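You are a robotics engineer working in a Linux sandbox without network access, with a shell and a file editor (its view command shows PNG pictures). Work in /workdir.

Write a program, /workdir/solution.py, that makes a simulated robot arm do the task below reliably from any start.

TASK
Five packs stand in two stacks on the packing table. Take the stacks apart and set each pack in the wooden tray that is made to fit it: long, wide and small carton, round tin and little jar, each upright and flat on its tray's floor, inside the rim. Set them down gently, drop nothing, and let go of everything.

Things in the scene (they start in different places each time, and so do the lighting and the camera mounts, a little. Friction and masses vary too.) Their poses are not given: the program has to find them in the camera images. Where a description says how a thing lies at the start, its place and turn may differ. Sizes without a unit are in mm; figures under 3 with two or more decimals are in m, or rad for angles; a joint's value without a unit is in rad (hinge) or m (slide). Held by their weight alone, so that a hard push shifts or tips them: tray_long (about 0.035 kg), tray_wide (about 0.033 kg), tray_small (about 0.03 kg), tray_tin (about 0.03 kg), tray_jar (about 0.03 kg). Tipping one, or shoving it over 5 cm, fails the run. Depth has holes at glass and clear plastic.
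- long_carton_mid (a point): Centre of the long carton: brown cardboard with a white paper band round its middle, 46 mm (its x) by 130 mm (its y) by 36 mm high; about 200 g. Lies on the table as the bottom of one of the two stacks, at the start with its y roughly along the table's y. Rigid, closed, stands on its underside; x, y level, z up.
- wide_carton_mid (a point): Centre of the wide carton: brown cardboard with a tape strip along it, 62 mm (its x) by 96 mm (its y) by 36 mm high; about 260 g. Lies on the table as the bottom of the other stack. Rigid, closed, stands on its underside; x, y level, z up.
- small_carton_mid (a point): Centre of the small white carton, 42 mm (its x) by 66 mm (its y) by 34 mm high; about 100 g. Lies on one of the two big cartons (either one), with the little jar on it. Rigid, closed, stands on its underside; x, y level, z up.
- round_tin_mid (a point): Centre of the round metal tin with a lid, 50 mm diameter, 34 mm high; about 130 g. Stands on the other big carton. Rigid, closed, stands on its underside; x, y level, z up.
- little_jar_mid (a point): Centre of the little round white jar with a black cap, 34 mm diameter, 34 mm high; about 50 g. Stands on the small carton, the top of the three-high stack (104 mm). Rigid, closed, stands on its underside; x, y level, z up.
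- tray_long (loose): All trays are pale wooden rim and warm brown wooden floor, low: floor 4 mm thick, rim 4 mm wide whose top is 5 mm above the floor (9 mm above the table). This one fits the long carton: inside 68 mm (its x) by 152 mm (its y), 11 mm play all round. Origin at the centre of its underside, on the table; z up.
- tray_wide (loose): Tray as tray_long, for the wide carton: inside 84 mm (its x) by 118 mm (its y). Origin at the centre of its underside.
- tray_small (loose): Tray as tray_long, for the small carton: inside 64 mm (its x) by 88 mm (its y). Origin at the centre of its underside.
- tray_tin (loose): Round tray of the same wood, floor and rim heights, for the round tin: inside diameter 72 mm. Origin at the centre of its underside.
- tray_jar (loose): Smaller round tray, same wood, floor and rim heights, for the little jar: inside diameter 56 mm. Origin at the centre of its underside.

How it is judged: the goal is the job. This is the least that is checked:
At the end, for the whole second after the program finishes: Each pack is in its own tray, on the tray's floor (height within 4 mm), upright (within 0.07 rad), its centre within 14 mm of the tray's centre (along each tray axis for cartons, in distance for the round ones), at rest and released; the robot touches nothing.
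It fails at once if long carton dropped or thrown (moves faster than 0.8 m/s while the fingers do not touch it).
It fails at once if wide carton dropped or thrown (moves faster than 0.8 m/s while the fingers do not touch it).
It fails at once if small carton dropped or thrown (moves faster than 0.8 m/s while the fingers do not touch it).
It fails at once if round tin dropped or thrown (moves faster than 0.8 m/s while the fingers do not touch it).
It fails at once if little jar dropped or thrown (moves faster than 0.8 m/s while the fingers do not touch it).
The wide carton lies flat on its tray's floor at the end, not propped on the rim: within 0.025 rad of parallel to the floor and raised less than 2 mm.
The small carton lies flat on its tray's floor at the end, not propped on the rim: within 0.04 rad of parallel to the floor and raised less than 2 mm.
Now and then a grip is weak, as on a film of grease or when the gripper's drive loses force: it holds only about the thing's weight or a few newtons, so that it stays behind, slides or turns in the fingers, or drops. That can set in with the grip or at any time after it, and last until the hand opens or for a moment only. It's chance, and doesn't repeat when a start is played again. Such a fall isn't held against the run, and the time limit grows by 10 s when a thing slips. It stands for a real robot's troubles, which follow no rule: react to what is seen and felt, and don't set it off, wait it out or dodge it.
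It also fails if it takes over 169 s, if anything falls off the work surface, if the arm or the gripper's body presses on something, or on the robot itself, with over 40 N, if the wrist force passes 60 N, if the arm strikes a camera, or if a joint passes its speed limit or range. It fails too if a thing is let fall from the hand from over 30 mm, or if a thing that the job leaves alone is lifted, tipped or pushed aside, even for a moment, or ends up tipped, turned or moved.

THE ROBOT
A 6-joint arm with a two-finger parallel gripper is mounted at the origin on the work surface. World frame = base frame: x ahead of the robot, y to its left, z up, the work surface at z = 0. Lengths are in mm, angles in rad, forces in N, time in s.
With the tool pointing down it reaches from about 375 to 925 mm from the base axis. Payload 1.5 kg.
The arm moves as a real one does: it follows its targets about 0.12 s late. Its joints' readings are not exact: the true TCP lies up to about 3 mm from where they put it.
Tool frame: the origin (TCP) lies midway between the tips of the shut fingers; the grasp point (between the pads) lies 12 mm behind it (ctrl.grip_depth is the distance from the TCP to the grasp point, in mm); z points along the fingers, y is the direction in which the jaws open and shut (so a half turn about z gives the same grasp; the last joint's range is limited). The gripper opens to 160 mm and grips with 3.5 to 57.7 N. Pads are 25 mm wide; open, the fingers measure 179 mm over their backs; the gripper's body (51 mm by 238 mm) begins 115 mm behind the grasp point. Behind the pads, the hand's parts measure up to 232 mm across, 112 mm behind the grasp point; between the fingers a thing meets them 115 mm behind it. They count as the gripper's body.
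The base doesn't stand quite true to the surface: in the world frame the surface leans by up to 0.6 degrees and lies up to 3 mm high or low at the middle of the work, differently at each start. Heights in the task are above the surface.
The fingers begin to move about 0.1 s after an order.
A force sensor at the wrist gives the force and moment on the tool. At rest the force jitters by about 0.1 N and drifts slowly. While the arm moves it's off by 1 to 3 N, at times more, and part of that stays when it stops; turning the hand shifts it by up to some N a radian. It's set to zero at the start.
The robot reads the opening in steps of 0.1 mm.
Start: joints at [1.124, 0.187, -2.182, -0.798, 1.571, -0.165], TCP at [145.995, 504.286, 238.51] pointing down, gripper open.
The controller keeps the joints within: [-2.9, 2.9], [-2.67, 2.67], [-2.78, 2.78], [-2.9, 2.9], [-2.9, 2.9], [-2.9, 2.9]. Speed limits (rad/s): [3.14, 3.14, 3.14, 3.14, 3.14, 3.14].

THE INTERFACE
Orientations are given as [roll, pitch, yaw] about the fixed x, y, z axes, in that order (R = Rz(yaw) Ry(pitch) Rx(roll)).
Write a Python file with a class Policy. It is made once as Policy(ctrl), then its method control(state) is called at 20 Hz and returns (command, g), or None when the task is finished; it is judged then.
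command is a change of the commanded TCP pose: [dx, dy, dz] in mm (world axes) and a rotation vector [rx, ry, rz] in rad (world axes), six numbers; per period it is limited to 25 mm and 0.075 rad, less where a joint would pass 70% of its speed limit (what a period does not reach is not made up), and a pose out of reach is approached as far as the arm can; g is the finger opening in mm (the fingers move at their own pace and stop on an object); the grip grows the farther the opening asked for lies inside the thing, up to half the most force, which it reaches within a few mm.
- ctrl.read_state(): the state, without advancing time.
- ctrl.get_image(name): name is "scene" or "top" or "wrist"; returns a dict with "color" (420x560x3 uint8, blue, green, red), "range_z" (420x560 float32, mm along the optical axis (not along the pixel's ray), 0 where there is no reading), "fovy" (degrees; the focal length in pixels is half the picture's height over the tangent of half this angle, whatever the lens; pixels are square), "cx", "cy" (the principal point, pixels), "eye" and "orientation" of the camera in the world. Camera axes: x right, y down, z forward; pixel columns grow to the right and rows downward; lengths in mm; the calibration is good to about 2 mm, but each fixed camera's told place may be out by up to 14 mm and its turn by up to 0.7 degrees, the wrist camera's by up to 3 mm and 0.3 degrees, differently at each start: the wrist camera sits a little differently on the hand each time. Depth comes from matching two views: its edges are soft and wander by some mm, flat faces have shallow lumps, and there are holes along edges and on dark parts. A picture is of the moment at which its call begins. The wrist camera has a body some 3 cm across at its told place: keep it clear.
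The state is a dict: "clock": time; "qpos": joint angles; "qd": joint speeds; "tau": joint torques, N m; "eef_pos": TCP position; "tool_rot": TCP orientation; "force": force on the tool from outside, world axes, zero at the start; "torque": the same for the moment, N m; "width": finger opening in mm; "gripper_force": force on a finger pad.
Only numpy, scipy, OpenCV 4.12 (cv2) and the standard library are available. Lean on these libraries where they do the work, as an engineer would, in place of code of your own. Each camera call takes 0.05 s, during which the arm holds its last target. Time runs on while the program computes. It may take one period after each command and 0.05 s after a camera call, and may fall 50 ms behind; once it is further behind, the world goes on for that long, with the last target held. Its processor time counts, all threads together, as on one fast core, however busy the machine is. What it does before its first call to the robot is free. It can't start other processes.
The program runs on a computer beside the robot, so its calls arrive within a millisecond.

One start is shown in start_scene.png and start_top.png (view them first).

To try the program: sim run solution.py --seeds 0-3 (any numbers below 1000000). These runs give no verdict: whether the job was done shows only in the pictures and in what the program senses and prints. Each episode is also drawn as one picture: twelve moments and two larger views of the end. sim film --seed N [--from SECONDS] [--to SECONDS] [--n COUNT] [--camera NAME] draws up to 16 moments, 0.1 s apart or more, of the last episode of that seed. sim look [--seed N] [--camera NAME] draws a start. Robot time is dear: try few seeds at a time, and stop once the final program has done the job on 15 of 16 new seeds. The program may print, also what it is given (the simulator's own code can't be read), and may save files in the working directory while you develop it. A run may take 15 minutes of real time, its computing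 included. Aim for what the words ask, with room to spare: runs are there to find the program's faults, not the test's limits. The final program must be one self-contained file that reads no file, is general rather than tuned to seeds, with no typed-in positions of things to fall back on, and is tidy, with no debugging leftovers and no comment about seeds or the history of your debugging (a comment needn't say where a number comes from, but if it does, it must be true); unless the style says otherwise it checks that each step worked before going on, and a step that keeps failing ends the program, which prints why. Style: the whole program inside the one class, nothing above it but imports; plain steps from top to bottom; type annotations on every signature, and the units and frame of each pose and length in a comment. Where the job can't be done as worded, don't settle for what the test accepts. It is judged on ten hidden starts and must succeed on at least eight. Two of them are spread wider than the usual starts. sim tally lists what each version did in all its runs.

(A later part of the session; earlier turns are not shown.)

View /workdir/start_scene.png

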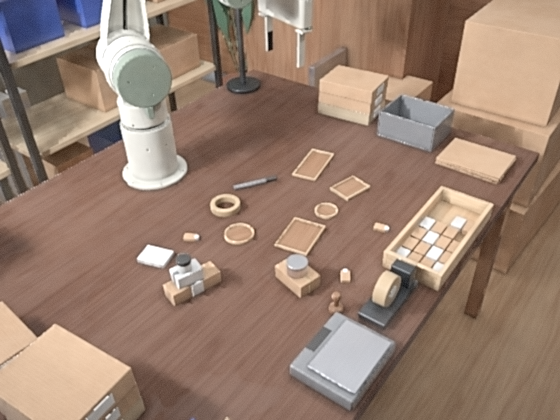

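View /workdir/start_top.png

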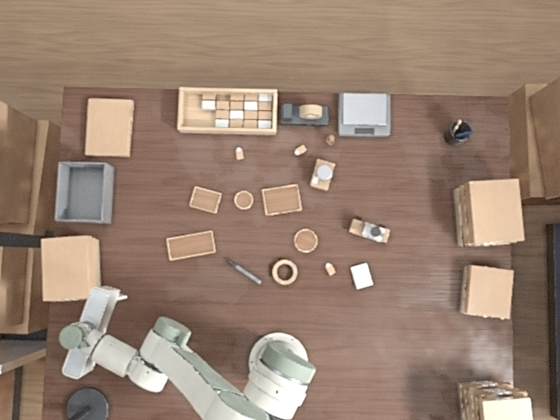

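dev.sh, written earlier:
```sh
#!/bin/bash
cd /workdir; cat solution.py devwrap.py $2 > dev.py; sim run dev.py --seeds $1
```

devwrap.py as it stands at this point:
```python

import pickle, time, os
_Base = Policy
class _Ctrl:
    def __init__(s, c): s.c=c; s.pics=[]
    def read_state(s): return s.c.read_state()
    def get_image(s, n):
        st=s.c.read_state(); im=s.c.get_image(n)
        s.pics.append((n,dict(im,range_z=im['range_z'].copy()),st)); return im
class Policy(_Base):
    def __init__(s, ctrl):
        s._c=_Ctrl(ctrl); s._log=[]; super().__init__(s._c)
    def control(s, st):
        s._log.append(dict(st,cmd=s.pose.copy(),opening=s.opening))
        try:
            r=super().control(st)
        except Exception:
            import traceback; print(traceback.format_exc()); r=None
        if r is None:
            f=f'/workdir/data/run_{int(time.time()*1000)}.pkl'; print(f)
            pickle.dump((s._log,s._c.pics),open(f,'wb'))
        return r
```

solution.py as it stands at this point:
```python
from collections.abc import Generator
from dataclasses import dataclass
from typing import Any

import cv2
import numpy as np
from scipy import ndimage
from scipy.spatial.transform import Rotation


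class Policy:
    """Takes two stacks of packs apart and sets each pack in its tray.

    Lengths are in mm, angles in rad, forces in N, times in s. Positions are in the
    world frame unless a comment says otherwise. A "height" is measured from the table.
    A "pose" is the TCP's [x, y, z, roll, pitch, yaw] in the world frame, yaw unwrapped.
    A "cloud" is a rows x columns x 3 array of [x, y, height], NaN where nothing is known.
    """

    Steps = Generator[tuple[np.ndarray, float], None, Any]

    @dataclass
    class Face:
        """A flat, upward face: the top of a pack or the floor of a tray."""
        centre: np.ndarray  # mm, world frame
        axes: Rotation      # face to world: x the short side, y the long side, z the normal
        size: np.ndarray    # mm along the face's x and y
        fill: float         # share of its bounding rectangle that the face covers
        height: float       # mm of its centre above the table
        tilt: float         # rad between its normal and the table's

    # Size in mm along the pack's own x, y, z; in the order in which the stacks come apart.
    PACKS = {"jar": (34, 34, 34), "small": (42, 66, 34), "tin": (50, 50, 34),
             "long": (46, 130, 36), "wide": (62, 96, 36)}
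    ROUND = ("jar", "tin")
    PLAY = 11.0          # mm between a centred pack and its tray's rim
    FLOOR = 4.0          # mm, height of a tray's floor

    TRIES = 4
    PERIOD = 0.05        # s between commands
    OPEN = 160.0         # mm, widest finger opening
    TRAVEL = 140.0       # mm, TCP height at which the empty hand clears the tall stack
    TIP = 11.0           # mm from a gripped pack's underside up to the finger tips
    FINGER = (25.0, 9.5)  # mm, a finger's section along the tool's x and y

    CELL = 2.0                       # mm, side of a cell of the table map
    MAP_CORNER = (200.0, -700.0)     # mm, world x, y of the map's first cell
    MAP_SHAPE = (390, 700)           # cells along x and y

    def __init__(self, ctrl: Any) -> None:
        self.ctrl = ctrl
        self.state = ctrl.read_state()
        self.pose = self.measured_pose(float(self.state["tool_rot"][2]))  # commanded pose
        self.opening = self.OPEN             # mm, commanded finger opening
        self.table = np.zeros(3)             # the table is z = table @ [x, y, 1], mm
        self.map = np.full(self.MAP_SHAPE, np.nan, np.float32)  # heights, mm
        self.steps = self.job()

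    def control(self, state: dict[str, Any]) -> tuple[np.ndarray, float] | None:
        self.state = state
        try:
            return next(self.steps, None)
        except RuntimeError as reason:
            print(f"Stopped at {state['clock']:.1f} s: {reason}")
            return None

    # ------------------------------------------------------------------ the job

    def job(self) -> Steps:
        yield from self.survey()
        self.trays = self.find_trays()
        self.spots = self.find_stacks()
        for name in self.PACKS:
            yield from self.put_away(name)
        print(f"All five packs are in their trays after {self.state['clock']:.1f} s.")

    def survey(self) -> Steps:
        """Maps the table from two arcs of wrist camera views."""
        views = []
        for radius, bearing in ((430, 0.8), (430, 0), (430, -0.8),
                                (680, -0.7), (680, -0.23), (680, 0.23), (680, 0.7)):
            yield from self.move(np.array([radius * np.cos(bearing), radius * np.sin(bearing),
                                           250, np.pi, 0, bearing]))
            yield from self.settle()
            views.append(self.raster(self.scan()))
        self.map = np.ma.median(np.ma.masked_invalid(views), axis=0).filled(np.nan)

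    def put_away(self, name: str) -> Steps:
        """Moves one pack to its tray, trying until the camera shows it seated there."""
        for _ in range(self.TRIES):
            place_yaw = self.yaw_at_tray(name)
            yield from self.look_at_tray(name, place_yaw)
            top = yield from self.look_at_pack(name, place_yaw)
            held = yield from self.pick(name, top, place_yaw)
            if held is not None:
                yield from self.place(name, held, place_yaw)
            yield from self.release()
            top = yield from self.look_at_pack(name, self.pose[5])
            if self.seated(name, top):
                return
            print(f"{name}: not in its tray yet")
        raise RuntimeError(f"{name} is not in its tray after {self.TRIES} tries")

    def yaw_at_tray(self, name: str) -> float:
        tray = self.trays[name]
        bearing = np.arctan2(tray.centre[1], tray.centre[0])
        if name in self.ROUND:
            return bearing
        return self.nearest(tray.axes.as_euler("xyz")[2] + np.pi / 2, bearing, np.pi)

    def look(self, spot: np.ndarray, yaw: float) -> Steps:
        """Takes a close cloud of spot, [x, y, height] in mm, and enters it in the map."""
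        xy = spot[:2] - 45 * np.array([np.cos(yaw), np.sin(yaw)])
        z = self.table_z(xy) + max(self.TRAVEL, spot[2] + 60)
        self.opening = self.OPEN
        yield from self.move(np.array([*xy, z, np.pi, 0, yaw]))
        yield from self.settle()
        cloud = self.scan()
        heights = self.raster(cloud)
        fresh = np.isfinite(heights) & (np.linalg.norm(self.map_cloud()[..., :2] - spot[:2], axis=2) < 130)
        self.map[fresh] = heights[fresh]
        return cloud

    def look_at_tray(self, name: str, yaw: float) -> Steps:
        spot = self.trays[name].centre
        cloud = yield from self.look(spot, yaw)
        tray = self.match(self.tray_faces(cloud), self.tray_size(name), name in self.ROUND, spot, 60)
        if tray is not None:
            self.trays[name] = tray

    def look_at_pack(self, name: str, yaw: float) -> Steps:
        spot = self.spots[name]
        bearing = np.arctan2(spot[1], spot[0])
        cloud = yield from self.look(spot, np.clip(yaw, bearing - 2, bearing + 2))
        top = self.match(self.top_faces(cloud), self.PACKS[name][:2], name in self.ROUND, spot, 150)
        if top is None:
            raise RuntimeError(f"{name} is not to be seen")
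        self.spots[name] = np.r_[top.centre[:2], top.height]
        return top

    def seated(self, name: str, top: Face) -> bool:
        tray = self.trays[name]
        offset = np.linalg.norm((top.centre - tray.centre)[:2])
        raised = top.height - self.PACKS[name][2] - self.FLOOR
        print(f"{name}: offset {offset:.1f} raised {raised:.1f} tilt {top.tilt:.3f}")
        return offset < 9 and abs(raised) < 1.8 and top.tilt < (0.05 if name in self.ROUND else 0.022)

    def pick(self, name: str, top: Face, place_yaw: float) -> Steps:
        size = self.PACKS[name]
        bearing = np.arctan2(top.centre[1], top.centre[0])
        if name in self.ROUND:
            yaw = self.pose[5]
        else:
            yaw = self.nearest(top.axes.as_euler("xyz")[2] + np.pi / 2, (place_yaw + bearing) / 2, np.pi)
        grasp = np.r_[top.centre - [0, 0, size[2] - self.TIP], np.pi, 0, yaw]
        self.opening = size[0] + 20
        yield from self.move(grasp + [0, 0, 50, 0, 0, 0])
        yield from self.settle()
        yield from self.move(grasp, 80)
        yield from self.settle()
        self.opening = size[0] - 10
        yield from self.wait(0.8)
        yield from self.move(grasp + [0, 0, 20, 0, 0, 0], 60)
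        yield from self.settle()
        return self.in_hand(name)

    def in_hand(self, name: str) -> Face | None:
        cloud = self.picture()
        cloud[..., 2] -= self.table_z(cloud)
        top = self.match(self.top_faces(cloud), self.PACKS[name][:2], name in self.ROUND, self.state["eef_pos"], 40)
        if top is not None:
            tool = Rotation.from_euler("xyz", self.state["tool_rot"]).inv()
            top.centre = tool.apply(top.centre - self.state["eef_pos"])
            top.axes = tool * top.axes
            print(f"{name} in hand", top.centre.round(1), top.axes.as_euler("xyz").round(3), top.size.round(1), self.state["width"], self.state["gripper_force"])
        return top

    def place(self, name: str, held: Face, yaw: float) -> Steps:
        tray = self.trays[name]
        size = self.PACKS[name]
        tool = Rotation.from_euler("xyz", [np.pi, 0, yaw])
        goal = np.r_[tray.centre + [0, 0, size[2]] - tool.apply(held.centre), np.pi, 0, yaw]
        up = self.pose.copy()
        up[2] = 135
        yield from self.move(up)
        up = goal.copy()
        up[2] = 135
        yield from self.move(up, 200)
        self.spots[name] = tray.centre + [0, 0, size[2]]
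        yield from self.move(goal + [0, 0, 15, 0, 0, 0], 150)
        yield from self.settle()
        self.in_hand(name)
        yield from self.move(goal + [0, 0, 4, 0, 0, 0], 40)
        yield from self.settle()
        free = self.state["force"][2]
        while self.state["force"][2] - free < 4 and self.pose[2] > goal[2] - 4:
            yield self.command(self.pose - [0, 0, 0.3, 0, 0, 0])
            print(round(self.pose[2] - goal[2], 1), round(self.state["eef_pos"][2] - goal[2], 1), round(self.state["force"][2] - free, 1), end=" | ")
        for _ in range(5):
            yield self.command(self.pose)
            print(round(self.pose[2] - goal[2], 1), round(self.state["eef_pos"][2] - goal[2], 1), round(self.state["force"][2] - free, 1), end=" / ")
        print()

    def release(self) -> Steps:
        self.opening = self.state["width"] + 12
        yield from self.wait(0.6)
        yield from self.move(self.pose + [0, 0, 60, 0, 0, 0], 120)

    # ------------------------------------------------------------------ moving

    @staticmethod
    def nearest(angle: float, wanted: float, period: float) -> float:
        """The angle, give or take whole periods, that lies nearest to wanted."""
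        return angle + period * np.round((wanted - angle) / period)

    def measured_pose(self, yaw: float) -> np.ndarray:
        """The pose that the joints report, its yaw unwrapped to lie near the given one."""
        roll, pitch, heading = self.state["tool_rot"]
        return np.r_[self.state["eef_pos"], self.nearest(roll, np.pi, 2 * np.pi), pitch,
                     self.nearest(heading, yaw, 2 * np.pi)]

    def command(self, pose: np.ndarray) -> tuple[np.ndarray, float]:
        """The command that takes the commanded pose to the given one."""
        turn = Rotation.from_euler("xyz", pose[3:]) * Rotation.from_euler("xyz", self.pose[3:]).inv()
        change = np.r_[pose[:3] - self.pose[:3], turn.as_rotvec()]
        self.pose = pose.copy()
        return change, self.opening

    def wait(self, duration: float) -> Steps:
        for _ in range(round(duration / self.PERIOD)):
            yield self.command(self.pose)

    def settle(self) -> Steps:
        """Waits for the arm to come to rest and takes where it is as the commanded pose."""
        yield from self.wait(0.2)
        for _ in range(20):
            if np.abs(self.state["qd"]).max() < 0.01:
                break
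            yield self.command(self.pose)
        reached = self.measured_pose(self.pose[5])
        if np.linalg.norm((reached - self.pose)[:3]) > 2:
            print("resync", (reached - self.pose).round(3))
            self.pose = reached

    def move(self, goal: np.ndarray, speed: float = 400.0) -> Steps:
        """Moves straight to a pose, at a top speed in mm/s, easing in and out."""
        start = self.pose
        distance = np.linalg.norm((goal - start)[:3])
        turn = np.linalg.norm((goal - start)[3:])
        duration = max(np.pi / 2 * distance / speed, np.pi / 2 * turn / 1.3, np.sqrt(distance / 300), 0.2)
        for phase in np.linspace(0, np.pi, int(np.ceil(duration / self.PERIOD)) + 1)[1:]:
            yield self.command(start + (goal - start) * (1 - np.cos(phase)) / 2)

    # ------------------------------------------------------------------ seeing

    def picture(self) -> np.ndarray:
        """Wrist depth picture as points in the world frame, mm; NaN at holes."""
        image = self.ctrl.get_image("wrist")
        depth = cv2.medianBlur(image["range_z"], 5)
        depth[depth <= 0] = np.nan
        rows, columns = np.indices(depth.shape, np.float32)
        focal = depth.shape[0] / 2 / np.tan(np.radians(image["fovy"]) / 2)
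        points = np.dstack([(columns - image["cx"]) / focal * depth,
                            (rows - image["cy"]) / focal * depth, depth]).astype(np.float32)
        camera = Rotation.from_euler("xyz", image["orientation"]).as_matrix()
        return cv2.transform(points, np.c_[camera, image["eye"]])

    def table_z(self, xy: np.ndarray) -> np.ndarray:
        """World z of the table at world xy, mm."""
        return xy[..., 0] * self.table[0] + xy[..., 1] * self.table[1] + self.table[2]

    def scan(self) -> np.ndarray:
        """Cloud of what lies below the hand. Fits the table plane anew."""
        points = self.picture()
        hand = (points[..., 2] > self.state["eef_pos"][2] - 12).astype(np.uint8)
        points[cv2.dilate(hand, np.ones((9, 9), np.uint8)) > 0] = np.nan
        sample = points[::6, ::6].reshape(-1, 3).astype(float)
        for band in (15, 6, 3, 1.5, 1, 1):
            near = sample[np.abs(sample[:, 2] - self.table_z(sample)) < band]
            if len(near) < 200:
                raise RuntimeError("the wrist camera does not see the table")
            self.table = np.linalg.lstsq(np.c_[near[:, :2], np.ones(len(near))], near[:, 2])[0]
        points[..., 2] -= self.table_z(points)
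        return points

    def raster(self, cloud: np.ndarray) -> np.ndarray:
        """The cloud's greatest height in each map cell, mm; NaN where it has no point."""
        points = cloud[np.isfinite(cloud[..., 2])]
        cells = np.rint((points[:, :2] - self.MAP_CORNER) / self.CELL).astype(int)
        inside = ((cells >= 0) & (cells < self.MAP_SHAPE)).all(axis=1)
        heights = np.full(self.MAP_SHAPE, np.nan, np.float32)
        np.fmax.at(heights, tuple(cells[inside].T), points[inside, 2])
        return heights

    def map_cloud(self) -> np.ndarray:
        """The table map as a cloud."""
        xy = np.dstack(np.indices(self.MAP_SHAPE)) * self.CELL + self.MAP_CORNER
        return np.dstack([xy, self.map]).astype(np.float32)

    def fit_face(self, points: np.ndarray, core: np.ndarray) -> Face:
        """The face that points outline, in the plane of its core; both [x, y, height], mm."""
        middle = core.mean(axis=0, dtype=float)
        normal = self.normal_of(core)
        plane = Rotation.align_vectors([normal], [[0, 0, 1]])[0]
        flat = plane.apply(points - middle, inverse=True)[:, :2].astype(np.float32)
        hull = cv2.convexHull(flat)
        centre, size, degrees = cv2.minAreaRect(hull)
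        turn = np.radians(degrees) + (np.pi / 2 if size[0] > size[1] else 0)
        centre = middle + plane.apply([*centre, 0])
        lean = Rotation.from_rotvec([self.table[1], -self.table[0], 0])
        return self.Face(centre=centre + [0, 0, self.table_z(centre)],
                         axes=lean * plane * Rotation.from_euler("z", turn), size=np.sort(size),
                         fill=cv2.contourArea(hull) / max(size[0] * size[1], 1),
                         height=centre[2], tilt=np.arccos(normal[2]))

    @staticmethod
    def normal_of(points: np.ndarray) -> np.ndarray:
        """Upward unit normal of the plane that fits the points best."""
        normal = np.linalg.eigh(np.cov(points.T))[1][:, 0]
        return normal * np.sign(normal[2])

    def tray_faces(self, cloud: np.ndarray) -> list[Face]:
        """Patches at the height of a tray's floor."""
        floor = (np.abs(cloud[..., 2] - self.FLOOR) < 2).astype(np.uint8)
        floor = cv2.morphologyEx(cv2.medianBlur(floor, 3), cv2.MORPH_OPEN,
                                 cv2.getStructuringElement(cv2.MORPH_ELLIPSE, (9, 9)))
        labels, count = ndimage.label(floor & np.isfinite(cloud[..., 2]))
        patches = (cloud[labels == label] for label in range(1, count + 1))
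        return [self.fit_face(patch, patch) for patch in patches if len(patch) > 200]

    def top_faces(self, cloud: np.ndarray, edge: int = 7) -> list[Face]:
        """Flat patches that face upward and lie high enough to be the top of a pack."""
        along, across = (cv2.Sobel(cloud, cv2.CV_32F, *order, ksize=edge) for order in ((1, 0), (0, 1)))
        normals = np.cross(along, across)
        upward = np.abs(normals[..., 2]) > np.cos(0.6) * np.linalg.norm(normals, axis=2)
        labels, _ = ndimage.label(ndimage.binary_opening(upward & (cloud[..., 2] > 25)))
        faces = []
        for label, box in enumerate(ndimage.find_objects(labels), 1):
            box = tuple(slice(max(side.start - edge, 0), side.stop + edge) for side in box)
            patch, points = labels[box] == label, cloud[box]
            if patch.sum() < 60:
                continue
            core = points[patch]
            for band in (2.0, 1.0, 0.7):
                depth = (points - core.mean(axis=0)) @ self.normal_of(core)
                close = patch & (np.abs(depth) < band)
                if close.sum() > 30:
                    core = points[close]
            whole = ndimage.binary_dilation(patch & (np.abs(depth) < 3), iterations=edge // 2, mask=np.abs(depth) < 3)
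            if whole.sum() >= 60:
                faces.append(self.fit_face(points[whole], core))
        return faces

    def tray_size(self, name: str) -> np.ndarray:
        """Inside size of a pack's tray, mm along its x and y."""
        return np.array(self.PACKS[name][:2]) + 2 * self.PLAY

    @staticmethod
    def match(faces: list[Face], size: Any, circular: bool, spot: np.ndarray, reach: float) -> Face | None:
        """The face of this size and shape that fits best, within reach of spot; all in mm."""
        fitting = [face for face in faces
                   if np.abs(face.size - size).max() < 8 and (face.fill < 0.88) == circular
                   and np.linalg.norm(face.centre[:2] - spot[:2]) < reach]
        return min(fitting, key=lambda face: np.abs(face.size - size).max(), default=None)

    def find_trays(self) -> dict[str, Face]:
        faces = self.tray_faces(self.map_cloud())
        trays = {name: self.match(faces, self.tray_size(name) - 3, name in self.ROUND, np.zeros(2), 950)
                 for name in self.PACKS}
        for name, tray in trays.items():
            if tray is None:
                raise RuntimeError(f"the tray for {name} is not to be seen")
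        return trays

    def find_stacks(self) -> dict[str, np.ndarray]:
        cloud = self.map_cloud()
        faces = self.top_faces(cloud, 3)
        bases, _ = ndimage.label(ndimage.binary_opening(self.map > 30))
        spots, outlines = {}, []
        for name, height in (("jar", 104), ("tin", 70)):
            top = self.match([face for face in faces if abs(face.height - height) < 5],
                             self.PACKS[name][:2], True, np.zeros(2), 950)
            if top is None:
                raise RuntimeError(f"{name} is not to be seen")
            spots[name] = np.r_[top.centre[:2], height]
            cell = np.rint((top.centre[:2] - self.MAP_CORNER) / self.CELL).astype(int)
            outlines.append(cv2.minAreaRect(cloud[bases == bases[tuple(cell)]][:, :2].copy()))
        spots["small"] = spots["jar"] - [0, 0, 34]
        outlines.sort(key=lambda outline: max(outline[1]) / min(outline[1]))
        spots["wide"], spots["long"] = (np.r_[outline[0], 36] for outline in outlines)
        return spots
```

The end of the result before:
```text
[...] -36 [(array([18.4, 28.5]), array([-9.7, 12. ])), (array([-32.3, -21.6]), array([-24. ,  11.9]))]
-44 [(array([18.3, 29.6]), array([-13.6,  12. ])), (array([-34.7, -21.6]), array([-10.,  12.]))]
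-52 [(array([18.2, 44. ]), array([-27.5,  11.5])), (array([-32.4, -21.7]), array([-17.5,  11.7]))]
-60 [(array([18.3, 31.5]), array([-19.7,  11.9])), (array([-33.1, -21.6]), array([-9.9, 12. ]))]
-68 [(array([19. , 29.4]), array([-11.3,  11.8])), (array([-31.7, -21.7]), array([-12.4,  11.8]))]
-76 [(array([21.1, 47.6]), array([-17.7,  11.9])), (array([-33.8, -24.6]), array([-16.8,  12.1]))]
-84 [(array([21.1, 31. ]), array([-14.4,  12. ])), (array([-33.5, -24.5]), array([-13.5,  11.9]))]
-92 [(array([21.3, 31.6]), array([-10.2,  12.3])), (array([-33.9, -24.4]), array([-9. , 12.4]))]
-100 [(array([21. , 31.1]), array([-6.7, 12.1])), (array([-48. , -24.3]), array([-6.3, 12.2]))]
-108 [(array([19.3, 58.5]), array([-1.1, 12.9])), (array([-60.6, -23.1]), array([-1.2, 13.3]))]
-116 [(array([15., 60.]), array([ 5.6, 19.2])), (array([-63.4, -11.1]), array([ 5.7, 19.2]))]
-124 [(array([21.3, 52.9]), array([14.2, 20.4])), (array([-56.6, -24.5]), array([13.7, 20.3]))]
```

```bash
cd /workdir; cat > solution.py <<'E'
from collections.abc import Callable, Generator
from dataclasses import dataclass, replace
from itertools import product
from typing import Any

import cv2
import numpy as np
from scipy import ndimage, optimize
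from scipy.spatial.transform import Rotation


class Policy:
    """Takes two stacks of packs apart and sets each pack in its tray, by the wrist camera.

    Lengths are in mm, angles in rad, forces in N, times in s. Positions are in the
    world frame unless a comment says otherwise. These words keep one meaning throughout:
      height: mm above the table, which is not quite the world's z = 0;
      pose:   the TCP's [x, y, z, roll, pitch, yaw], world frame, roll near pi, yaw unwrapped;
      spot:   [x, y, height] of a thing's top;
      cloud:  rows x columns of [x, y, height], NaN where nothing is known;
      shape:  points on the underside of the hand or its load, tool frame.
    """

    Steps = Generator[tuple[np.ndarray, float], None, Any]

    @dataclass
    class Face:
        """A flat, upward face: the top of a pack or the floor of a tray."""
        centre: np.ndarray  # mm, world frame; tool frame for a "held" face
        axes: Rotation      # face to that frame: x the short side, y the long side, z the normal
        size: np.ndarray    # mm along the face's x and y
        fill: float         # share of its bounding rectangle that the face covers
        height: float       # mm, of its centre
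        tilt: float         # rad between its normal and the table's

    # Size in mm along the pack's own x, y, z; in the order in which the stacks come apart.
    PACKS = {"jar": (34, 34, 34), "small": (42, 66, 34), "tin": (50, 50, 34),
             "long": (46, 130, 36), "wide": (62, 96, 36)}
    ROUND = ("jar", "tin")
    PLAY = 11.0        # mm between a centred pack and its tray's rim
    FLOOR = 4.0        # mm, height of a tray's floor
    RIM = (4.0, 9.0)   # mm, width and height of a tray's rim

    PERIOD = 0.05      # s that a command takes, and a picture too
    OPEN = 160.0       # mm, widest finger opening
    REACH = (390.0, 880.0)  # mm from the base axis within which the hand works
    TWIST = 2.5        # rad that the hand's yaw may differ from its bearing about the base
    TRAVEL = 140.0     # mm, TCP height of the empty hand between things
    CLEARANCE = 15.0   # mm between a carried pack and whatever is under it
    FIRM = 15.0        # N on a pad, below which a grip is weak
    TRIES = 5          # for each pack

    CELL = 2.0                    # mm, side of a cell of the table map
    MAP_CORNER = (200.0, -720.0)  # mm, world x, y of the map's first cell
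    MAP_SHAPE = (390, 720)        # cells along x and y

    def __init__(self, ctrl: Any) -> None:
        self.ctrl = ctrl
        self.state = ctrl.read_state()
        self.pose = self.measured_pose(self.state["tool_rot"][2])  # commanded pose
        self.opening = self.OPEN      # mm, commanded finger opening
        self.span = self.OPEN         # mm across the pack where the fingers take it
        self.table = np.zeros(3)      # the table is z = table @ [x, y, 1], mm, world frame
        self.map = np.zeros(self.MAP_SHAPE, np.float32)  # height of each cell, mm
        self.trays: dict[str, Policy.Face] = {}
        self.spots: dict[str, np.ndarray] = {}           # where each pack is thought to be
        self.held_pixels = np.zeros(0, bool)  # where the wrist camera sees the held pack's top
        self.held_depth = np.zeros(0)         # mm along the optical axis, at those pixels
        self.steps = self.job()

    def control(self, state: dict[str, Any]) -> tuple[np.ndarray, float] | None:
        self.state = state
        try:
            return next(self.steps, None)
        except RuntimeError as reason:
            self.report(f"giving up: {reason}")
            return None

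    def report(self, news: str) -> None:
        print(f"{self.state['clock']:5.1f} s  {news}")

    # ------------------------------------------------------------------ the job

    def job(self) -> Steps:
        yield from self.survey()
        self.find_trays()
        self.find_stacks()
        pending = list(self.PACKS)
        while pending:
            name = pending.pop(0)
            mishaps = yield from self.put_away(name)
            # A pack that was put away is checked again if another came down beside it.
            pending += [other for other, tray in self.trays.items()
                        if other != name and other not in pending
                        and any(self.apart(spot, tray.centre) < 150 for spot in mishaps)]
        self.report("all five packs are in their trays")

    def survey(self) -> Steps:
        """Maps the table from two arcs of views."""
        views = []
        for radius, bearing in ((430, 0.8), (430, 0), (430, -0.8),
                                (680, -0.7), (680, -0.23), (680, 0.23), (680, 0.7)):
            yield from self.move(np.array([radius * np.cos(bearing), radius * np.sin(bearing),
                                           250, np.pi, 0, bearing]))
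            yield from self.settle()
            views.append(self.raster(self.scan()))
        self.map = np.ma.median(np.ma.masked_invalid(views), axis=0).filled(0)

    def put_away(self, name: str) -> Steps:
        """Works on a pack until it is seen seated. Returns the spots where it went astray."""
        yaw = self.yaw_at_tray(name)
        mishaps = []
        for tries in range(self.TRIES + 1):
            cloud = yield from self.look(self.trays[name].centre, yaw)
            self.measure_tray(name, cloud)
            if self.apart(self.spots[name], self.trays[name].centre) > 25:
                cloud = yield from self.look(self.spots[name], yaw)
            top = yield from self.locate(name, cloud)
            if self.seated(name, top):
                return mishaps
            if tries:
                mishaps.append(self.spots[name])
            if tries < self.TRIES:
                yield from self.transfer(name, top, yaw)
                yield from self.release()
        raise RuntimeError(f"{name} is not in its tray after {self.TRIES} tries")

    def transfer(self, name: str, top: Face, yaw: float) -> Steps:
        """Grips a pack and sets it down: in its tray, or sooner if the grip fails."""
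        held = yield from self.grip(name, top, yaw)
        if held is None:
            return
        origin = self.pose
        tray = self.trays[name]
        goal = self.resting_pose(name, held, tray.centre, self.yaw_of(tray.axes), yaw)
        if (yield from self.carry(name, held, goal, self.slipping)):
            held = self.measure_held(name) or held
            goal = self.resting_pose(name, held, tray.centre, self.yaw_of(tray.axes), goal[5])
            yield from self.lower(goal)
        else:
            self.report(f"{name}: the grip is slipping")
            yield from self.rescue(name, [origin, goal])
        self.spots[name] = np.r_[self.pose[:2], self.pose[2] + 25]

    def seated(self, name: str, top: Face) -> bool:
        """Whether a pack with this top lies flat on its tray's floor, near the middle."""
        offset = self.apart(top.centre, self.trays[name].centre)
        raised = top.height - self.PACKS[name][2] - self.FLOOR
        good = offset < 8 and abs(raised) < 1.6 and top.tilt < (0.05 if name in self.ROUND else 0.02)
        if offset < 25:
            self.report(f"{name}: {'seated' if good else 'not seated'}, {offset:.1f} mm off centre, "
                        f"raised {raised:.1f} mm, tilted {top.tilt:.3f} rad")
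        return good

    # ------------------------------------------------------------------ handling

    def look(self, spot: np.ndarray, yaw: float, height: float = TRAVEL) -> Steps:
        """Returns a cloud taken from above a spot, and enters it in the map."""
        yaw = self.bearing(spot) + np.clip(yaw - self.bearing(spot), -2, 2)
        xy = spot[:2] - 45 * np.array([np.cos(yaw), np.sin(yaw)])  # the camera is ahead of the TCP
        xy *= np.clip(np.linalg.norm(xy), *self.REACH) / np.linalg.norm(xy)
        goal = np.r_[xy, self.table_z(xy) + max(height, spot[2] + 60), np.pi, 0, yaw]
        safe = self.touch_z(self.arc(self.pose, goal), self.hand_shape(self.OPEN, 10)).max() + 20
        if self.pose[2] < safe:
            yield from self.move(np.r_[self.pose[:2], safe, self.pose[3:]])
        goal[2] = max(goal[2], safe)
        self.opening = self.OPEN
        yield from self.move(goal)
        yield from self.settle()
        cloud = self.scan()
        heights = self.raster(cloud[self.apart(cloud, spot) < 140])
        self.map = np.where(np.isfinite(heights), heights, self.map)
        return cloud

    def locate(self, name: str, cloud: np.ndarray) -> Steps:
        """Returns a pack's top: from this cloud, or else after searching from higher up."""
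        size, circular = self.PACKS[name][:2], name in self.ROUND
        top = self.match(self.top_faces(cloud), size, circular, self.spots[name], 60)
        if top is None:
            cloud = yield from self.look(self.spots[name], self.pose[5], 260)
            top = self.match(self.top_faces(cloud), size, circular, self.spots[name], 250)
            if top is not None:
                cloud = yield from self.look(top.centre, self.pose[5])
                top = self.match(self.top_faces(cloud), size, circular, top.centre, 30)
        if top is None:
            raise RuntimeError(f"{name} is not to be seen standing upright")
        self.spots[name] = np.r_[top.centre[:2], top.height]
        return top

    def grip(self, name: str, top: Face, yaw: float) -> Steps:
        """Closes the fingers on a pack. Returns its top as held, or None if the grip is no good."""
        self.erase(name, top)
        grasp, self.span, self.opening = self.plan_grasp(name, top, yaw)
        yield from self.move(self.backed_off(grasp, 45))
        yield from self.settle()
        if not (yield from self.move(grasp, 80, self.bumped)):
            self.report(f"{name}: the fingers met something on the way down")
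            return None
        yield from self.settle()
        self.opening = self.span - 10
        yield from self.wait(0.55)
        held = self.measure_held(name)
        if held is None or abs(self.state["width"] - self.span) > 4 or self.state["gripper_force"] < self.FIRM:
            self.report(f"{name}: poor grip, {self.state['width']:.1f} mm wide, "
                        f"{self.state['gripper_force']:.1f} N")
            return None
        return held

    def carry(self, name: str, held: Face, goal: np.ndarray, alarm: Callable[[], bool]) -> Steps:
        """Lifts the held pack and takes it to just above a pose. False if the alarm stopped it."""
        route = self.plan_route(goal, self.load_shape(name, held, 8))
        arrived = ((yield from self.follow(np.array([self.pose, route[0]]), 80, alarm))
                   and (yield from self.follow(route, 200, alarm)))
        yield from self.settle()
        return arrived and not alarm()

    def lower(self, goal: np.ndarray) -> Steps:
        """Brings the held pack down, ever slower, until it is felt to touch at about this pose."""
        yield from self.move(np.r_[goal[:2], self.pose[2], goal[3:]])
        yield from self.settle()
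        free = self.state["force"][2]
        while True:
            gap = self.pose[2] - goal[2] - np.median(self.sag())
            self.state = self.ctrl.read_state()
            if self.state["force"][2] - free > 2.5 or gap < -3:
                break
            yield self.command(self.pose - [0, 0, np.clip(0.35 * (gap - 1), 0.45, 5), 0, 0, 0])
        print(f"DBG lower gap {gap:.1f} meas {self.state['eef_pos'][2]-goal[2]:.1f} F {self.state['force'][2] - free:.1f}")
        yield self.command(np.r_[self.pose[:2], self.state["eef_pos"][2] - 0.2, self.pose[3:]])

    def rescue(self, name: str, refuges: list[np.ndarray]) -> Steps:
        """Sets a slipping pack down at the nearest of these poses or on the nearest bare table."""
        held = self.measure_held(name)
        if held is None or self.lost():
            return
        if self.pose[2] - self.touch_z(self.pose[None], self.load_shape(name, held, 0))[0] < 3:
            return
        poses = self.pose + [[x, y, 0, 0, 0, 0] for x, y in product(range(-120, 121, 10), repeat=2)]
        bare = self.heights_under(poses, self.load_shape(name, held, 8)[: -len(self.body_shape())]) < 3
        place = min([*refuges, *poses[bare & self.reachable(poses)]], key=lambda pose: self.apart(pose, self.pose))
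        centre = np.r_[place[:2], 0] + self.rotation(place).apply(held.centre)
        centre[2] = self.table_z(centre) + self.heights_under(place[None], self.pack_shape(name, held, -4))[0]
        goal = self.resting_pose(name, held, centre, self.yaw_of(self.rotation(place) * held.axes), place[5])
        if self.apart(goal, self.pose) < 6 or (yield from self.carry(name, held, goal, self.lost)):
            yield from self.lower(goal)

    def release(self) -> Steps:
        """Opens the fingers a little and draws them straight back."""
        self.opening = max(self.opening, self.span + 10, min(self.state["width"] + 10, self.OPEN))
        yield from self.wait(0.45)
        if self.state["gripper_force"] > 2:
            self.opening = min(self.opening + 15, self.OPEN)
            yield from self.wait(0.45)
        yield from self.move(self.backed_off(self.pose, max(self.TRAVEL - self.pose[2], 50)), 250)

    def sag(self) -> np.ndarray:
        """How far each pixel of the held pack's top has sunk since it was measured, mm."""
        depth = self.depth_picture()[0][self.held_pixels]
        return np.nan_to_num(depth - self.held_depth)

    def slipping(self) -> bool:
        return np.percentile(np.abs(self.sag()), 80) > 2 or self.bumped() or self.state["gripper_force"] < self.FIRM

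    def lost(self) -> bool:
        return np.median(self.sag()) > 10 or self.bumped() or self.state["width"] < self.span - 5

    def bumped(self) -> bool:
        self.state = self.ctrl.read_state()
        return np.linalg.norm(self.state["force"]) > 14

    # ------------------------------------------------------------------ planning

    def yaw_at_tray(self, name: str) -> float:
        """The hand's yaw for setting a pack in its tray: little twist, and room for its body."""
        tray = self.trays[name]
        bearing = self.bearing(tray.centre)
        if name in self.ROUND:
            yaws = bearing + np.array([0, 0.4, -0.4, 0.8, -0.8, 1.2, -1.2, 1.6])
            poses = np.array([[*tray.centre, np.pi, 0, yaw] for yaw in yaws])
            return yaws[np.argmax(self.touch_z(poses, self.body_shape()) < tray.centre[2])]
        return self.nearest(self.yaw_of(tray.axes) + np.pi / 2, bearing, np.pi)

    def plan_grasp(self, name: str, top: Face, yaw: float) -> tuple[np.ndarray, float, float]:
        """The best grasp with room for the hand: its pose, the pack's span and the opening, mm."""
        across, along, tall = self.PACKS[name]
        bearing = self.bearing(top.centre)
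        turns = np.arange(24) * np.pi / 12 if name in self.ROUND else np.arange(4) * np.pi / 2
        shifts = (0,) if name in self.ROUND else (0, 10, -10, 20, -20)  # mm along the tool's x
        options = []
        for turn, shift, gap, tip in product(turns, shifts, (10, 7, 5), (11, 16, 21)):
            # gap: mm beside each finger; tip: mm from the pack's underside up to the finger tips
            span, length = (across, along) if abs(np.sin(turn)) > 0.5 else (along, across)
            tool = top.axes * Rotation.from_euler("xz", [np.pi, turn])
            pose = self.pose_of(top.centre + tool.apply([shift, 0, tall - tip]), tool, bearing)
            if abs(pose[5] - bearing) > self.TWIST or abs(shift) > length / 2 - 12:
                continue
            room = pose[2] - self.touch_z(pose[None], self.hand_shape(span + 2 * gap, 3))[0]
            cost = (10 * max(5 - room, 0) + abs(pose[5] - yaw) + 0.3 * abs(shift) + 0.7 * (10 - gap)
                    + 0.8 * (tip - 11) + (8 if span > across else 0))
            options.append((cost, room, pose, span, span + 2 * gap))
        _, room, pose, span, opening = min(options, key=lambda option: option[0])
        print(f"DBG grasp {name} cost {_:.1f} room {room:.1f} span {span} open {opening} h {pose[2]-top.centre[2]+tall:.0f} shift {self.apart(pose, top.centre):.0f} size {top.size.round(1)} fill {top.fill:.2f} tilt {top.tilt:.3f}")
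        if room < 1:
            raise RuntimeError(f"there is no room for the fingers around {name}")
        return pose, span, opening

    def resting_pose(self, name: str, held: Face, base: np.ndarray, heading: float, yaw: float) -> np.ndarray:
        """The pose, near this yaw, that stands the held pack level on a world point.

        A carton's x axis is turned to the heading, give or take a half turn.
        """
        bearing = self.bearing(base)
        turn = 0.9 * yaw + 0.1 * bearing - self.yaw_of(held.axes.inv())
        if name not in self.ROUND:
            turn = self.nearest(heading, turn, np.pi)
        tool = self.table_lean() * Rotation.from_euler("z", turn) * held.axes.inv()
        return self.pose_of(base + [0, 0, self.PACKS[name][2]] - tool.apply(held.centre), tool, bearing)

    def plan_route(self, goal: np.ndarray, shape: np.ndarray) -> np.ndarray:
        """Poses from above here to above the goal: around things where it pays, and low."""
        direct = self.arc(self.pose, goal)
        share = np.linspace(0, 1, len(direct))
        chord = (goal - self.pose)[:2]
        sideways = np.r_[-chord[1], chord[0], 0, 0, 0, 0]
        routes = [direct + np.outer(bow * np.sin(np.pi * share) + wave * np.sin(2 * np.pi * share), sideways)
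                  for bow, wave in product(np.linspace(-0.48, 0.48, 13), np.linspace(-0.18, 0.18, 5))]

        def cost(route: np.ndarray) -> float:
            things = self.heights_under(route, shape[: -len(self.body_shape())])
            hazard = np.minimum(things / 8, 6) ** 2 + 1000 * ~self.reachable(route)
            return self.apart(route[1:], route[:-1]) @ (1 + hazard[1:])

        route = min(routes, key=cost)
        run = np.r_[0, np.cumsum(self.apart(route[1:], route[:-1]))]
        low = np.maximum(self.touch_z(route, shape), np.r_[self.pose[2] - self.CLEARANCE, np.full(len(route) - 1, -np.inf)])
        ramped = (low - 0.5 * np.abs(run[:, None] - run)).max(axis=1)
        smooth = ndimage.uniform_filter1d(ndimage.maximum_filter1d(ramped, 3), 3, mode="nearest")
        route[:, 2] = smooth + self.CLEARANCE
        return route

    def reachable(self, poses: np.ndarray) -> np.ndarray:
        radius = np.linalg.norm(poses[:, :2], axis=1)
        return (radius > self.REACH[0]) & (radius < self.REACH[1])

    @staticmethod
    def patch(x: tuple[float, float], y: tuple[float, float], z: float, step: float) -> np.ndarray:
        """Points at most step apart that cover a rectangle, given by its limits, at z; mm."""
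        xs, ys = (np.linspace(low, high, int((high - low) / step) + 2) for low, high in (x, y))
        return np.stack(np.meshgrid(xs, ys, [z]), axis=-1).reshape(-1, 3)

    def body_shape(self) -> np.ndarray:
        """The gripper's body and the wrist camera."""
        return np.vstack([self.patch((-35, 35), (-128, 128), -120, 16), self.patch((55, 105), (-35, 35), -175, 16)])

    def hand_shape(self, opening: float, margin: float) -> np.ndarray:
        """The finger tips at an opening, grown by a margin (both mm), then the body."""
        finger = self.patch((-12.5 - margin, 12.5 + margin), (opening / 2, opening / 2 + 10 + margin), 0, 2.5)
        return np.vstack([finger, finger * [1, -1, 1], self.body_shape()])

    def pack_shape(self, name: str, held: Face, margin: float) -> np.ndarray:
        """The held pack's underside, grown by a margin in mm."""
        x, y = np.array(self.PACKS[name][:2]) / 2 + margin
        points = self.patch((-x, x), (-y, y), -self.PACKS[name][2], 5)
        if name in self.ROUND:
            points = points[np.linalg.norm(points[:, :2], axis=1) <= x + 1]
        return held.centre + held.axes.apply(points)

    def load_shape(self, name: str, held: Face, margin: float) -> np.ndarray:
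        return np.vstack([self.pack_shape(name, held, margin), self.hand_shape(self.span, margin)])

    def placed(self, poses: np.ndarray, shape: np.ndarray) -> np.ndarray:
        """A shape's points at each of the poses, mm, world frame."""
        return shape @ self.rotation(poses).as_matrix().transpose(0, 2, 1) + poses[:, None, :3]

    def heights_under(self, poses: np.ndarray, shape: np.ndarray) -> np.ndarray:
        """For each pose, the height of the tallest thing under a shape, mm."""
        return self.map[self.cells(self.placed(poses, shape))].max(axis=1)

    def touch_z(self, poses: np.ndarray, shape: np.ndarray) -> np.ndarray:
        """For each pose, the TCP's world z at which a shape, coming down, touches something; mm."""
        points = self.placed(poses, shape)
        ground = self.map[self.cells(points)] + self.table_z(points)
        return poses[:, 2] + (ground - points[..., 2]).max(axis=1)

    # ------------------------------------------------------------------ moving

    def command(self, pose: np.ndarray) -> tuple[np.ndarray, float]:
        """The command that takes the commanded pose to the given one."""
        turn = self.rotation(pose) * self.rotation(self.pose).inv()
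        change = np.r_[pose[:3] - self.pose[:3], turn.as_rotvec()]
        self.pose = pose.copy()
        return change, self.opening

    def wait(self, duration: float) -> Steps:
        for _ in range(round(duration / self.PERIOD)):
            yield self.command(self.pose)

    def settle(self) -> Steps:
        """Lets the arm come to rest, and starts afresh from where it is if that is far off."""
        yield from self.wait(0.2)
        for _ in range(20):
            if np.abs(self.state["qd"]).max() < 0.015:
                break
            yield self.command(self.pose)
        reached = self.measured_pose(self.pose[5])
        if np.linalg.norm((reached - self.pose) * [1, 1, 1, 300, 300, 300]) > 4:
            print("DBG resync", (reached - self.pose).round(3))
            self.pose = reached

    def move(self, goal: np.ndarray, speed: float = 400.0, alarm: Callable[[], bool] | None = None) -> Steps:
        return (yield from self.follow(self.arc(self.pose, goal), speed, alarm))

    def follow(self, route: np.ndarray, speed: float, alarm: Callable[[], bool] | None = None) -> Steps:
        """Goes through poses at a top speed in mm/s, easing in and out. False if the alarm stopped it."""
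        legs = np.diff(route, axis=0)
        lever = 300  # mm of travel that one rad of turning counts for
        run = np.r_[0, np.cumsum(np.hypot(np.linalg.norm(legs[:, :3], axis=1), lever * np.linalg.norm(legs[:, 3:], axis=1)))]
        if run[-1] < 0.01:
            return True
        ramp = min(0.5, np.sqrt(run[-1] / 600))  # s to reach speed
        duration = max(run[-1] / speed, ramp) + ramp
        times = np.linspace(0, duration, 200)
        done = np.cumsum(np.sin(np.pi / 2 * np.minimum(np.minimum(times, duration - times) / ramp, 1)) ** 2)
        time = 0.0
        while time < duration:
            before = self.ctrl.read_state()["clock"]
            if alarm is not None and alarm():
                return False
            time += self.PERIOD + min(self.ctrl.read_state()["clock"] - before, self.PERIOD)
            along = np.interp(time, times, done) / done[-1] * run[-1]
            yield self.command(np.array([np.interp(along, run, column) for column in route.T]))
        return True

    def arc(self, start: np.ndarray, goal: np.ndarray) -> np.ndarray:
        """Poses about 10 mm apart from start to goal, curving round the base."""
        count = int(self.apart(start, goal) / 10) + 3
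        radius, bearing = np.linspace(*([np.linalg.norm(pose[:2]), self.bearing(pose)] for pose in (start, goal)), count).T
        return np.c_[radius * np.cos(bearing), radius * np.sin(bearing), np.linspace(start[2:], goal[2:], count)]

    # ------------------------------------------------------------------ geometry

    @staticmethod
    def apart(a: np.ndarray, b: np.ndarray) -> np.ndarray:
        """Level distance between world points, mm."""
        return np.linalg.norm(a[..., :2] - b[..., :2], axis=-1)

    @staticmethod
    def bearing(point: np.ndarray) -> float:
        """Angle of a world point about the base axis."""
        return np.arctan2(point[1], point[0])

    @staticmethod
    def nearest(angle: float, wanted: float, period: float) -> float:
        """The angle, give or take whole periods, that lies nearest to wanted."""
        return angle + period * np.round((wanted - angle) / period)

    @staticmethod
    def rotation(pose: np.ndarray) -> Rotation:
        return Rotation.from_euler("xyz", pose[..., 3:])

    @staticmethod
    def yaw_of(rotation: Rotation) -> float:
        return rotation.as_euler("xyz")[2]

    def pose_of(self, position: np.ndarray, tool: Rotation, yaw: float) -> np.ndarray:
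        """The pose of a world position and orientation, its yaw unwrapped to near the given one."""
        roll, pitch, heading = tool.as_euler("xyz")
        return np.r_[position, self.nearest(roll, np.pi, 2 * np.pi), pitch, self.nearest(heading, yaw, 2 * np.pi)]

    def measured_pose(self, yaw: float) -> np.ndarray:
        return self.pose_of(self.state["eef_pos"], Rotation.from_euler("xyz", self.state["tool_rot"]), yaw)

    def backed_off(self, pose: np.ndarray, distance: float) -> np.ndarray:
        """The pose drawn back along the fingers by a distance in mm."""
        return pose - np.r_[self.rotation(pose).apply([0, 0, distance]), 0, 0, 0]

    def table_z(self, points: np.ndarray) -> np.ndarray:
        """World z of the table under world points, mm."""
        return points[..., 0] * self.table[0] + points[..., 1] * self.table[1] + self.table[2]

    def table_lean(self) -> Rotation:
        """Turns the world's z axis into the table's normal."""
        return Rotation.from_rotvec([self.table[1], -self.table[0], 0])

    # ------------------------------------------------------------------ the table map

    def cells(self, points: np.ndarray) -> tuple[np.ndarray, ...]:
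        """Map indices of world points; points off the map fall on its border."""
        return tuple(np.clip(np.rint((points[..., axis] - self.MAP_CORNER[axis]) / self.CELL).astype(int),
                             0, self.MAP_SHAPE[axis] - 1) for axis in (0, 1))

    def raster(self, cloud: np.ndarray) -> np.ndarray:
        """The cloud's greatest height in each map cell, mm; NaN where it has no point."""
        points = cloud[np.isfinite(cloud[..., 2])]
        heights = np.full(self.MAP_SHAPE, np.nan, np.float32)
        np.fmax.at(heights, self.cells(points), points[:, 2])
        return heights

    def map_cloud(self) -> np.ndarray:
        xy = np.dstack(np.indices(self.MAP_SHAPE)) * self.CELL + self.MAP_CORNER
        return np.dstack([xy, self.map]).astype(np.float32)

    def erase(self, name: str, top: Face) -> None:
        """Takes a pack out of the map, down to its lowest point."""
        x, y, tall = self.PACKS[name]
        local = self.patch((-x / 2 - 5, x / 2 + 5), (-y / 2 - 5, y / 2 + 5), 0, 1)
        if name in self.ROUND:
            local = local[np.linalg.norm(local, axis=1) <= x / 2 + 5]
        points = top.centre + top.axes.apply(np.vstack([local, local - [0, 0, tall]]))
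        cells = self.cells(points)
        self.map[cells] = np.minimum(self.map[cells], max((points[:, 2] - self.table_z(points)).min(), 0))

    # ------------------------------------------------------------------ seeing

    def depth_picture(self) -> tuple[np.ndarray, dict[str, Any]]:
        """The wrist camera's smoothed depth, mm, NaN at holes; and its whole reading."""
        image = self.ctrl.get_image("wrist")
        depth = cv2.medianBlur(image["range_z"], 5)
        depth[depth <= 0] = np.nan
        return depth, image

    @staticmethod
    def unproject(depth: np.ndarray, image: dict[str, Any]) -> np.ndarray:
        """Each pixel's point, mm, world frame."""
        rows, columns = np.indices(depth.shape)
        focal = depth.shape[0] / 2 / np.tan(np.radians(image["fovy"]) / 2)
        points = np.dstack([(columns - image["cx"]) / focal * depth, (rows - image["cy"]) / focal * depth, depth])
        camera = Rotation.from_euler("xyz", image["orientation"]).as_matrix()
        return cv2.transform(points.astype(np.float32), np.c_[camera, image["eye"]])

    def scan(self) -> np.ndarray:
        """Cloud of what lies below the hand. Fits the table's plane anew."""
        points = self.unproject(*self.depth_picture())
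        hand = (points[..., 2] > self.state["eef_pos"][2] - 12).astype(np.uint8)
        points[cv2.dilate(hand, np.ones((9, 9), np.uint8)) > 0] = np.nan
        sample = points[::6, ::6].reshape(-1, 3).astype(float)
        for band in (15, 6, 3, 1.5, 1, 1):
            near = sample[np.abs(sample[:, 2] - self.table_z(sample)) < band]
            if len(near) < 200:
                raise RuntimeError("the wrist camera does not see the table")
            self.table = np.linalg.lstsq(np.c_[near[:, :2], np.ones(len(near))], near[:, 2])[0]
        points[..., 2] -= self.table_z(points)
        return points

    def measure_held(self, name: str) -> Face | None:
        """The top of the pack between the fingers, in the tool frame; None if it is not there."""
        depth, image = self.depth_picture()
        points = self.unproject(depth, image)
        cloud = np.dstack([points[..., :2], points[..., 2] - self.table_z(points)]).astype(np.float32)
        pose = self.measured_pose(self.pose[5])
        faces = [face for face in self.top_faces(cloud) if face.centre[2] > pose[2]]
        top = self.match(faces, self.PACKS[name][:2], name in self.ROUND, pose, 40)
        if top is None:
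            return None
        local = (points - top.centre) @ top.axes.as_matrix()
        self.held_pixels = (np.abs(local) < [*(0.3 * top.size), 2]).all(axis=2)
        self.held_depth = depth[self.held_pixels]
        to_tool = self.rotation(pose).inv()
        print(f"DBG held {name}", to_tool.apply(top.centre - pose[:3]).round(1), (to_tool * top.axes).as_euler("xyz").round(3), top.size.round(1), round(top.fill, 2), round(self.state["width"], 1))
        return replace(top, centre=to_tool.apply(top.centre - pose[:3]), axes=to_tool * top.axes)

    def measure_tray(self, name: str, cloud: np.ndarray) -> None:
        """Fits a tray's outline to its rim, which a pack may partly hide."""
        tray = self.trays[name]
        half = self.tray_size(name) / 2 + self.RIM[0] / 2
        rim = cloud[(np.abs(cloud[..., 2] - self.RIM[1] + 0.5) < 2)
                    & (self.apart(cloud, tray.centre) < np.linalg.norm(half) + 30)][:, :2].astype(float)

        def misses(fit: np.ndarray) -> np.ndarray:
            """Distance of each rim point from the outline at fit = [x, y, yaw], mm."""
            cos, sin = np.cos(fit[2]), np.sin(fit[2])
            local = (rim - fit[:2]) @ [[cos, -sin], [sin, cos]]
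            if name in self.ROUND:
                return np.linalg.norm(local, axis=1) - half[0]
            return (np.abs(local) - half).max(axis=1)

        if len(rim) < 200:
            raise RuntimeError(f"the tray for {name} is not to be seen")
        known = np.r_[tray.centre[:2], self.yaw_of(tray.axes)]
        fit = min((optimize.least_squares(misses, known + [x, y, 0], loss="arctan", f_scale=3,
                                          x_scale=[1, 1, 0.02], max_nfev=25)
                   for x, y in product((0, -15, 15), repeat=2)), key=lambda result: result.cost).x
        print(f"DBG tray {name}", (fit - known).round(3), len(rim), (np.abs(misses(fit)) < 2.5).sum())
        self.trays[name] = replace(tray, centre=np.r_[fit[:2], self.table_z(fit) + self.FLOOR],
                                   axes=Rotation.from_euler("z", fit[2]))

    def find_trays(self) -> None:
        """Tells the trays in the map by the size and shape of their floors."""
        cloud = self.map_cloud()
        floor = cv2.medianBlur((np.abs(self.map - self.FLOOR) < 2).astype(np.uint8), 3)
        floor = cv2.morphologyEx(floor, cv2.MORPH_OPEN, cv2.getStructuringElement(cv2.MORPH_ELLIPSE, (7, 7)))
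        labels, count = ndimage.label(floor)
        faces = [self.fit_face(patch, patch) for patch in (cloud[labels == label] for label in range(1, count + 1))]
        for name in self.PACKS:
            tray = self.match(faces, self.tray_size(name) - 3, name in self.ROUND)
            if tray is None:
                raise RuntimeError(f"the tray for {name} is not to be seen")
            self.trays[name] = tray

    def find_stacks(self) -> None:
        """Tells the stacks in the map by their tops, and the big cartons by their outlines."""
        cloud = self.map_cloud()
        faces = self.top_faces(cloud, 3)
        stacks, _ = ndimage.label(ndimage.binary_opening(self.map > 30))
        outlines = []
        for name, height in (("jar", 104), ("tin", 70)):
            top = self.match([face for face in faces if abs(face.height - height) < 4],
                             np.array(self.PACKS[name][:2]) - 3, None)
            if top is None:
                raise RuntimeError(f"{name} is not to be seen on top of a stack")
            self.spots[name] = np.r_[top.centre[:2], height]
            outlines.append(cv2.minAreaRect(cloud[stacks == stacks[self.cells(top.centre)]][:, :2].copy()))
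        self.spots["small"] = self.spots["jar"] - [0, 0, self.PACKS["jar"][2]]
        for name, (centre, _, _) in zip(("wide", "long"), sorted(outlines, key=lambda outline: max(outline[1]))):
            self.spots[name] = np.r_[centre, self.PACKS[name][2]]

    def tray_size(self, name: str) -> np.ndarray:
        """Inside size of a pack's tray, mm along its own x and y."""
        return np.array(self.PACKS[name][:2]) + 2 * self.PLAY

    def match(self, faces: list[Face], size: Any, circular: bool | None,
              near: np.ndarray | None = None, reach: float = np.inf) -> Face | None:
        """The face that best fits a size, a shape and a world point, if any is within reach; mm."""
        options = []
        for face in faces:
            misfit = np.abs(face.size - size).max()
            distance = 0 if near is None else self.apart(face.centre, near)
            if misfit < 8 and distance < reach and circular in (None, face.fill < 0.87):
                options.append((misfit + distance / 20, face))
        return min(options, key=lambda option: option[0])[1] if options else None

    def top_faces(self, cloud: np.ndarray, window: int = 7) -> list[Face]:
        """Flat patches that face upward and are high enough for a pack's top; window in pixels."""
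        normals = np.cross(*(cv2.Sobel(cloud, cv2.CV_32F, *order, ksize=window) for order in ((1, 0), (0, 1))))
        upward = np.abs(normals[..., 2]) > np.cos(0.6) * np.linalg.norm(normals, axis=2)
        labels, _ = ndimage.label(ndimage.binary_opening(upward & (cloud[..., 2] > 25)))
        faces = []
        for label, box in enumerate(ndimage.find_objects(labels), 1):
            box = tuple(slice(max(side.start - window, 0), side.stop + window) for side in box)
            patch, points = labels[box] == label, cloud[box]
            core = points[patch]
            for band in (2.0, 1.0, 0.7):
                if len(core) < 50:
                    break
                off_plane = np.abs((points - core.mean(axis=0)) @ self.normal_of(core))
                core = points[patch & (off_plane < band)]
            if len(core) >= 50:
                # The window rounds off a face's edges: grow it back to them.
                whole = ndimage.binary_dilation(patch & (off_plane < 3), iterations=window // 2, mask=off_plane < 3)
                faces.append(self.fit_face(points[whole], core))
        return faces

    def fit_face(self, points: np.ndarray, core: np.ndarray) -> Face:
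        """The face that points outline, in the plane of its core; both [x, y, height], mm."""
        middle = core.mean(axis=0, dtype=float)
        normal = self.normal_of(core)
        plane = Rotation.align_vectors([normal], [[0, 0, 1]])[0]
        hull = cv2.convexHull(plane.apply(points - middle, inverse=True)[:, :2].astype(np.float32))
        centre, size, degrees = cv2.minAreaRect(hull)
        turn = np.radians(degrees) + (np.pi / 2 if size[0] > size[1] else 0)
        centre = middle + plane.apply([*centre, 0])
        return self.Face(centre=centre + [0, 0, self.table_z(centre)],
                         axes=self.table_lean() * plane * Rotation.from_euler("z", turn),
                         size=np.sort(size), fill=cv2.contourArea(hull) / max(size[0] * size[1], 1),
                         height=centre[2], tilt=np.arccos(normal[2]))

    @staticmethod
    def normal_of(points: np.ndarray) -> np.ndarray:
        """Upward unit normal of the plane that fits the points best."""
        normal = np.linalg.eigh(np.cov(points.T))[1][:, 0]
        return normal if normal[2] > 0 else -normal
E
python3 - <<'E'
s=open('/workdir/devwrap.py').read()
s=s.replace("s.pics.append((n,dict(im,range_z=im['range_z'].copy()),st)); return im","s.pics.append((n,im,st)); return im")
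open('/workdir/devwrap.py','w').write(s)
E
./dev.sh 1
```

```text
seed 1: stopped at 85.99 s: the program stopped with an error, or used up its computing time (85.99 s, 0.34 s of it while the program computed)
  peaks (forces smoothed over 0.04 s; joint_speed as a share of its limit): {'wrist_N': 7.58, 'joint_speed': 0.43}
  printed:
    Traceback (most recent call last):
      File "/workdir/dev.py", line 692, in control
        pickle.dump((s._log,s._c.pics),open(f,'wb'))
        ~~~~~~~~~~~^^^^^^^^^^^^^^^^^^^^^^^^^^^^^^^^^
    OSError: [Errno 27] File too large
    DBG resync [ 2.341e+00  5.116e+00  4.913e+00 -3.000e-03 -1.400e-02  0.000e+00]
    DBG tray jar [ 0.638  0.616 67.993] 844 729
    DBG grasp jar cost 0.0 room 10.7 span 34 open 54 h 11 shift 0 size [32.6 33.5] fill 0.82 tilt 0.006
    DBG held jar [ -0.3  -1.2 -23.2] [ 3.14   0.005 -1.626] [33.4 34.9] 0.81 33.3
    DBG held jar [ -0.2  -1.4 -23.2] [ 3.138e+00  3.000e-03 -1.575e+00] [32.9 35.3] 0.81 33.3
    DBG lower gap -0.6 meas 0.2 F 6.1
    DBG tray jar [ 0.096 -0.13  51.186] 918 760
     25.6 s  jar: seated, 1.4 mm off centre, raised 0.2 mm, tilted 0.006 rad
    DBG tray small [-0.019 -2.702 -0.015] 1352 1341
    DBG grasp small cost 0.5 room 40.9 span 42 open 62 h 11 shift 0 size [41.5 66.2] fill 0.96 tilt 0.001
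    DBG held small [ -1.9  -1.5 -23.1] [ 3.140e+00 -1.000e-03  1.565e+00] [44.2 69.3] 0.93 41.8
    DBG held small [ -2.   -1.4 -23.2] [-3.138e+00  2.000e-03 -1.572e+00] [43.7 69.2] 0.93 41.8
    DBG lower gap -1.1 meas -0.1 F 4.8
    DBG tray small [0.771 0.079 0.004] 1568 1430
     39.4 s  small: seated, 1.9 mm off centre, raised -0.1 mm, tilted 0.004 rad
    DBG tray tin [  -0.471    0.662 -122.492] 943 938
    DBG grasp tin cost 0.0 room 10.9 span 50 open 70 h 11 shift 0 size [48.9 48.9] fill 0.80 tilt 0.002
    DBG held tin [  0.2  -1.5 -23.2] [-3.141e+00  2.000e-03 -1.575e+00] [49.4 51.1] 0.81 49.3
    DBG held tin [  0.4  -1.3 -23.3] [-3.141  0.004 -1.605] [50.1 51. ] 0.8 49.3
    DBG lower gap -0.7 meas 0.2 F 5.9
    DBG tray tin [-0.084  0.097 -7.929] 1089 964
     53.6 s  tin: seated, 1.8 mm off centre, raised 0.1 mm, tilted 0.002 rad
    DBG tray long [ 2.42  -0.625 -0.016] 2147 1995
    DBG grasp long cost 0.2 room 10.3 span 46 open 66 h 11 shift 0 size [ 45.8 129.5] fill 0.98 tilt 0.002
    DBG held long [ -0.5  -1.2 -25.3] [-3.141e+00  1.000e-03 -1.593e+00] [ 48.5 131.1] 0.95 45.8
    DBG held long [ -0.7  -1.7 -25.3] [ 3.141e+00 -1.000e-03  1.591e+00] [ 48.5 131.1] 0.96 45.8
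    DBG lower gap -0.7 meas 0.2 F 4.7
    DBG tray long [ 0.95   0.008 -0.001] 2320 1991
     66.3 s  long: seated, 1.3 mm off centre, raised -0.0 mm, tilted 0.001 rad
    DBG tray wide [ 1.156 -1.065 -0.007] 1939 1899
    DBG grasp wide cost 1.5 room 8.2 span 62 open 82 h 11 shift 0 size [61.4 97.2] fill 0.97 tilt 0.002
    DBG held wide [ -3.3  -1.7 -25.4] [-3.139  0.    -1.572] [63.8 97.9] 0.97 61.8
    DBG held wide [ -3.   -1.6 -25.4] [ 3.138e+00 -1.000e-03  1.573e+00] [63.4 97.8] 0.98 61.8
    DBG lower gap -0.9 meas 0.2 F 4.4
    DBG tray wide [ 0.493 -0.813 -0.002] 2166 1941
     85.9 s  wide: seated, 1.1 mm off centre, raised 0.0 mm, tilted 0.001 rad
     85.9 s  all five packs are in their trays
    /workdir/data/run_1799222143906.pkl
seed 1 drawn, picture: /workdir/pics/film_6_1.png
1 run
```

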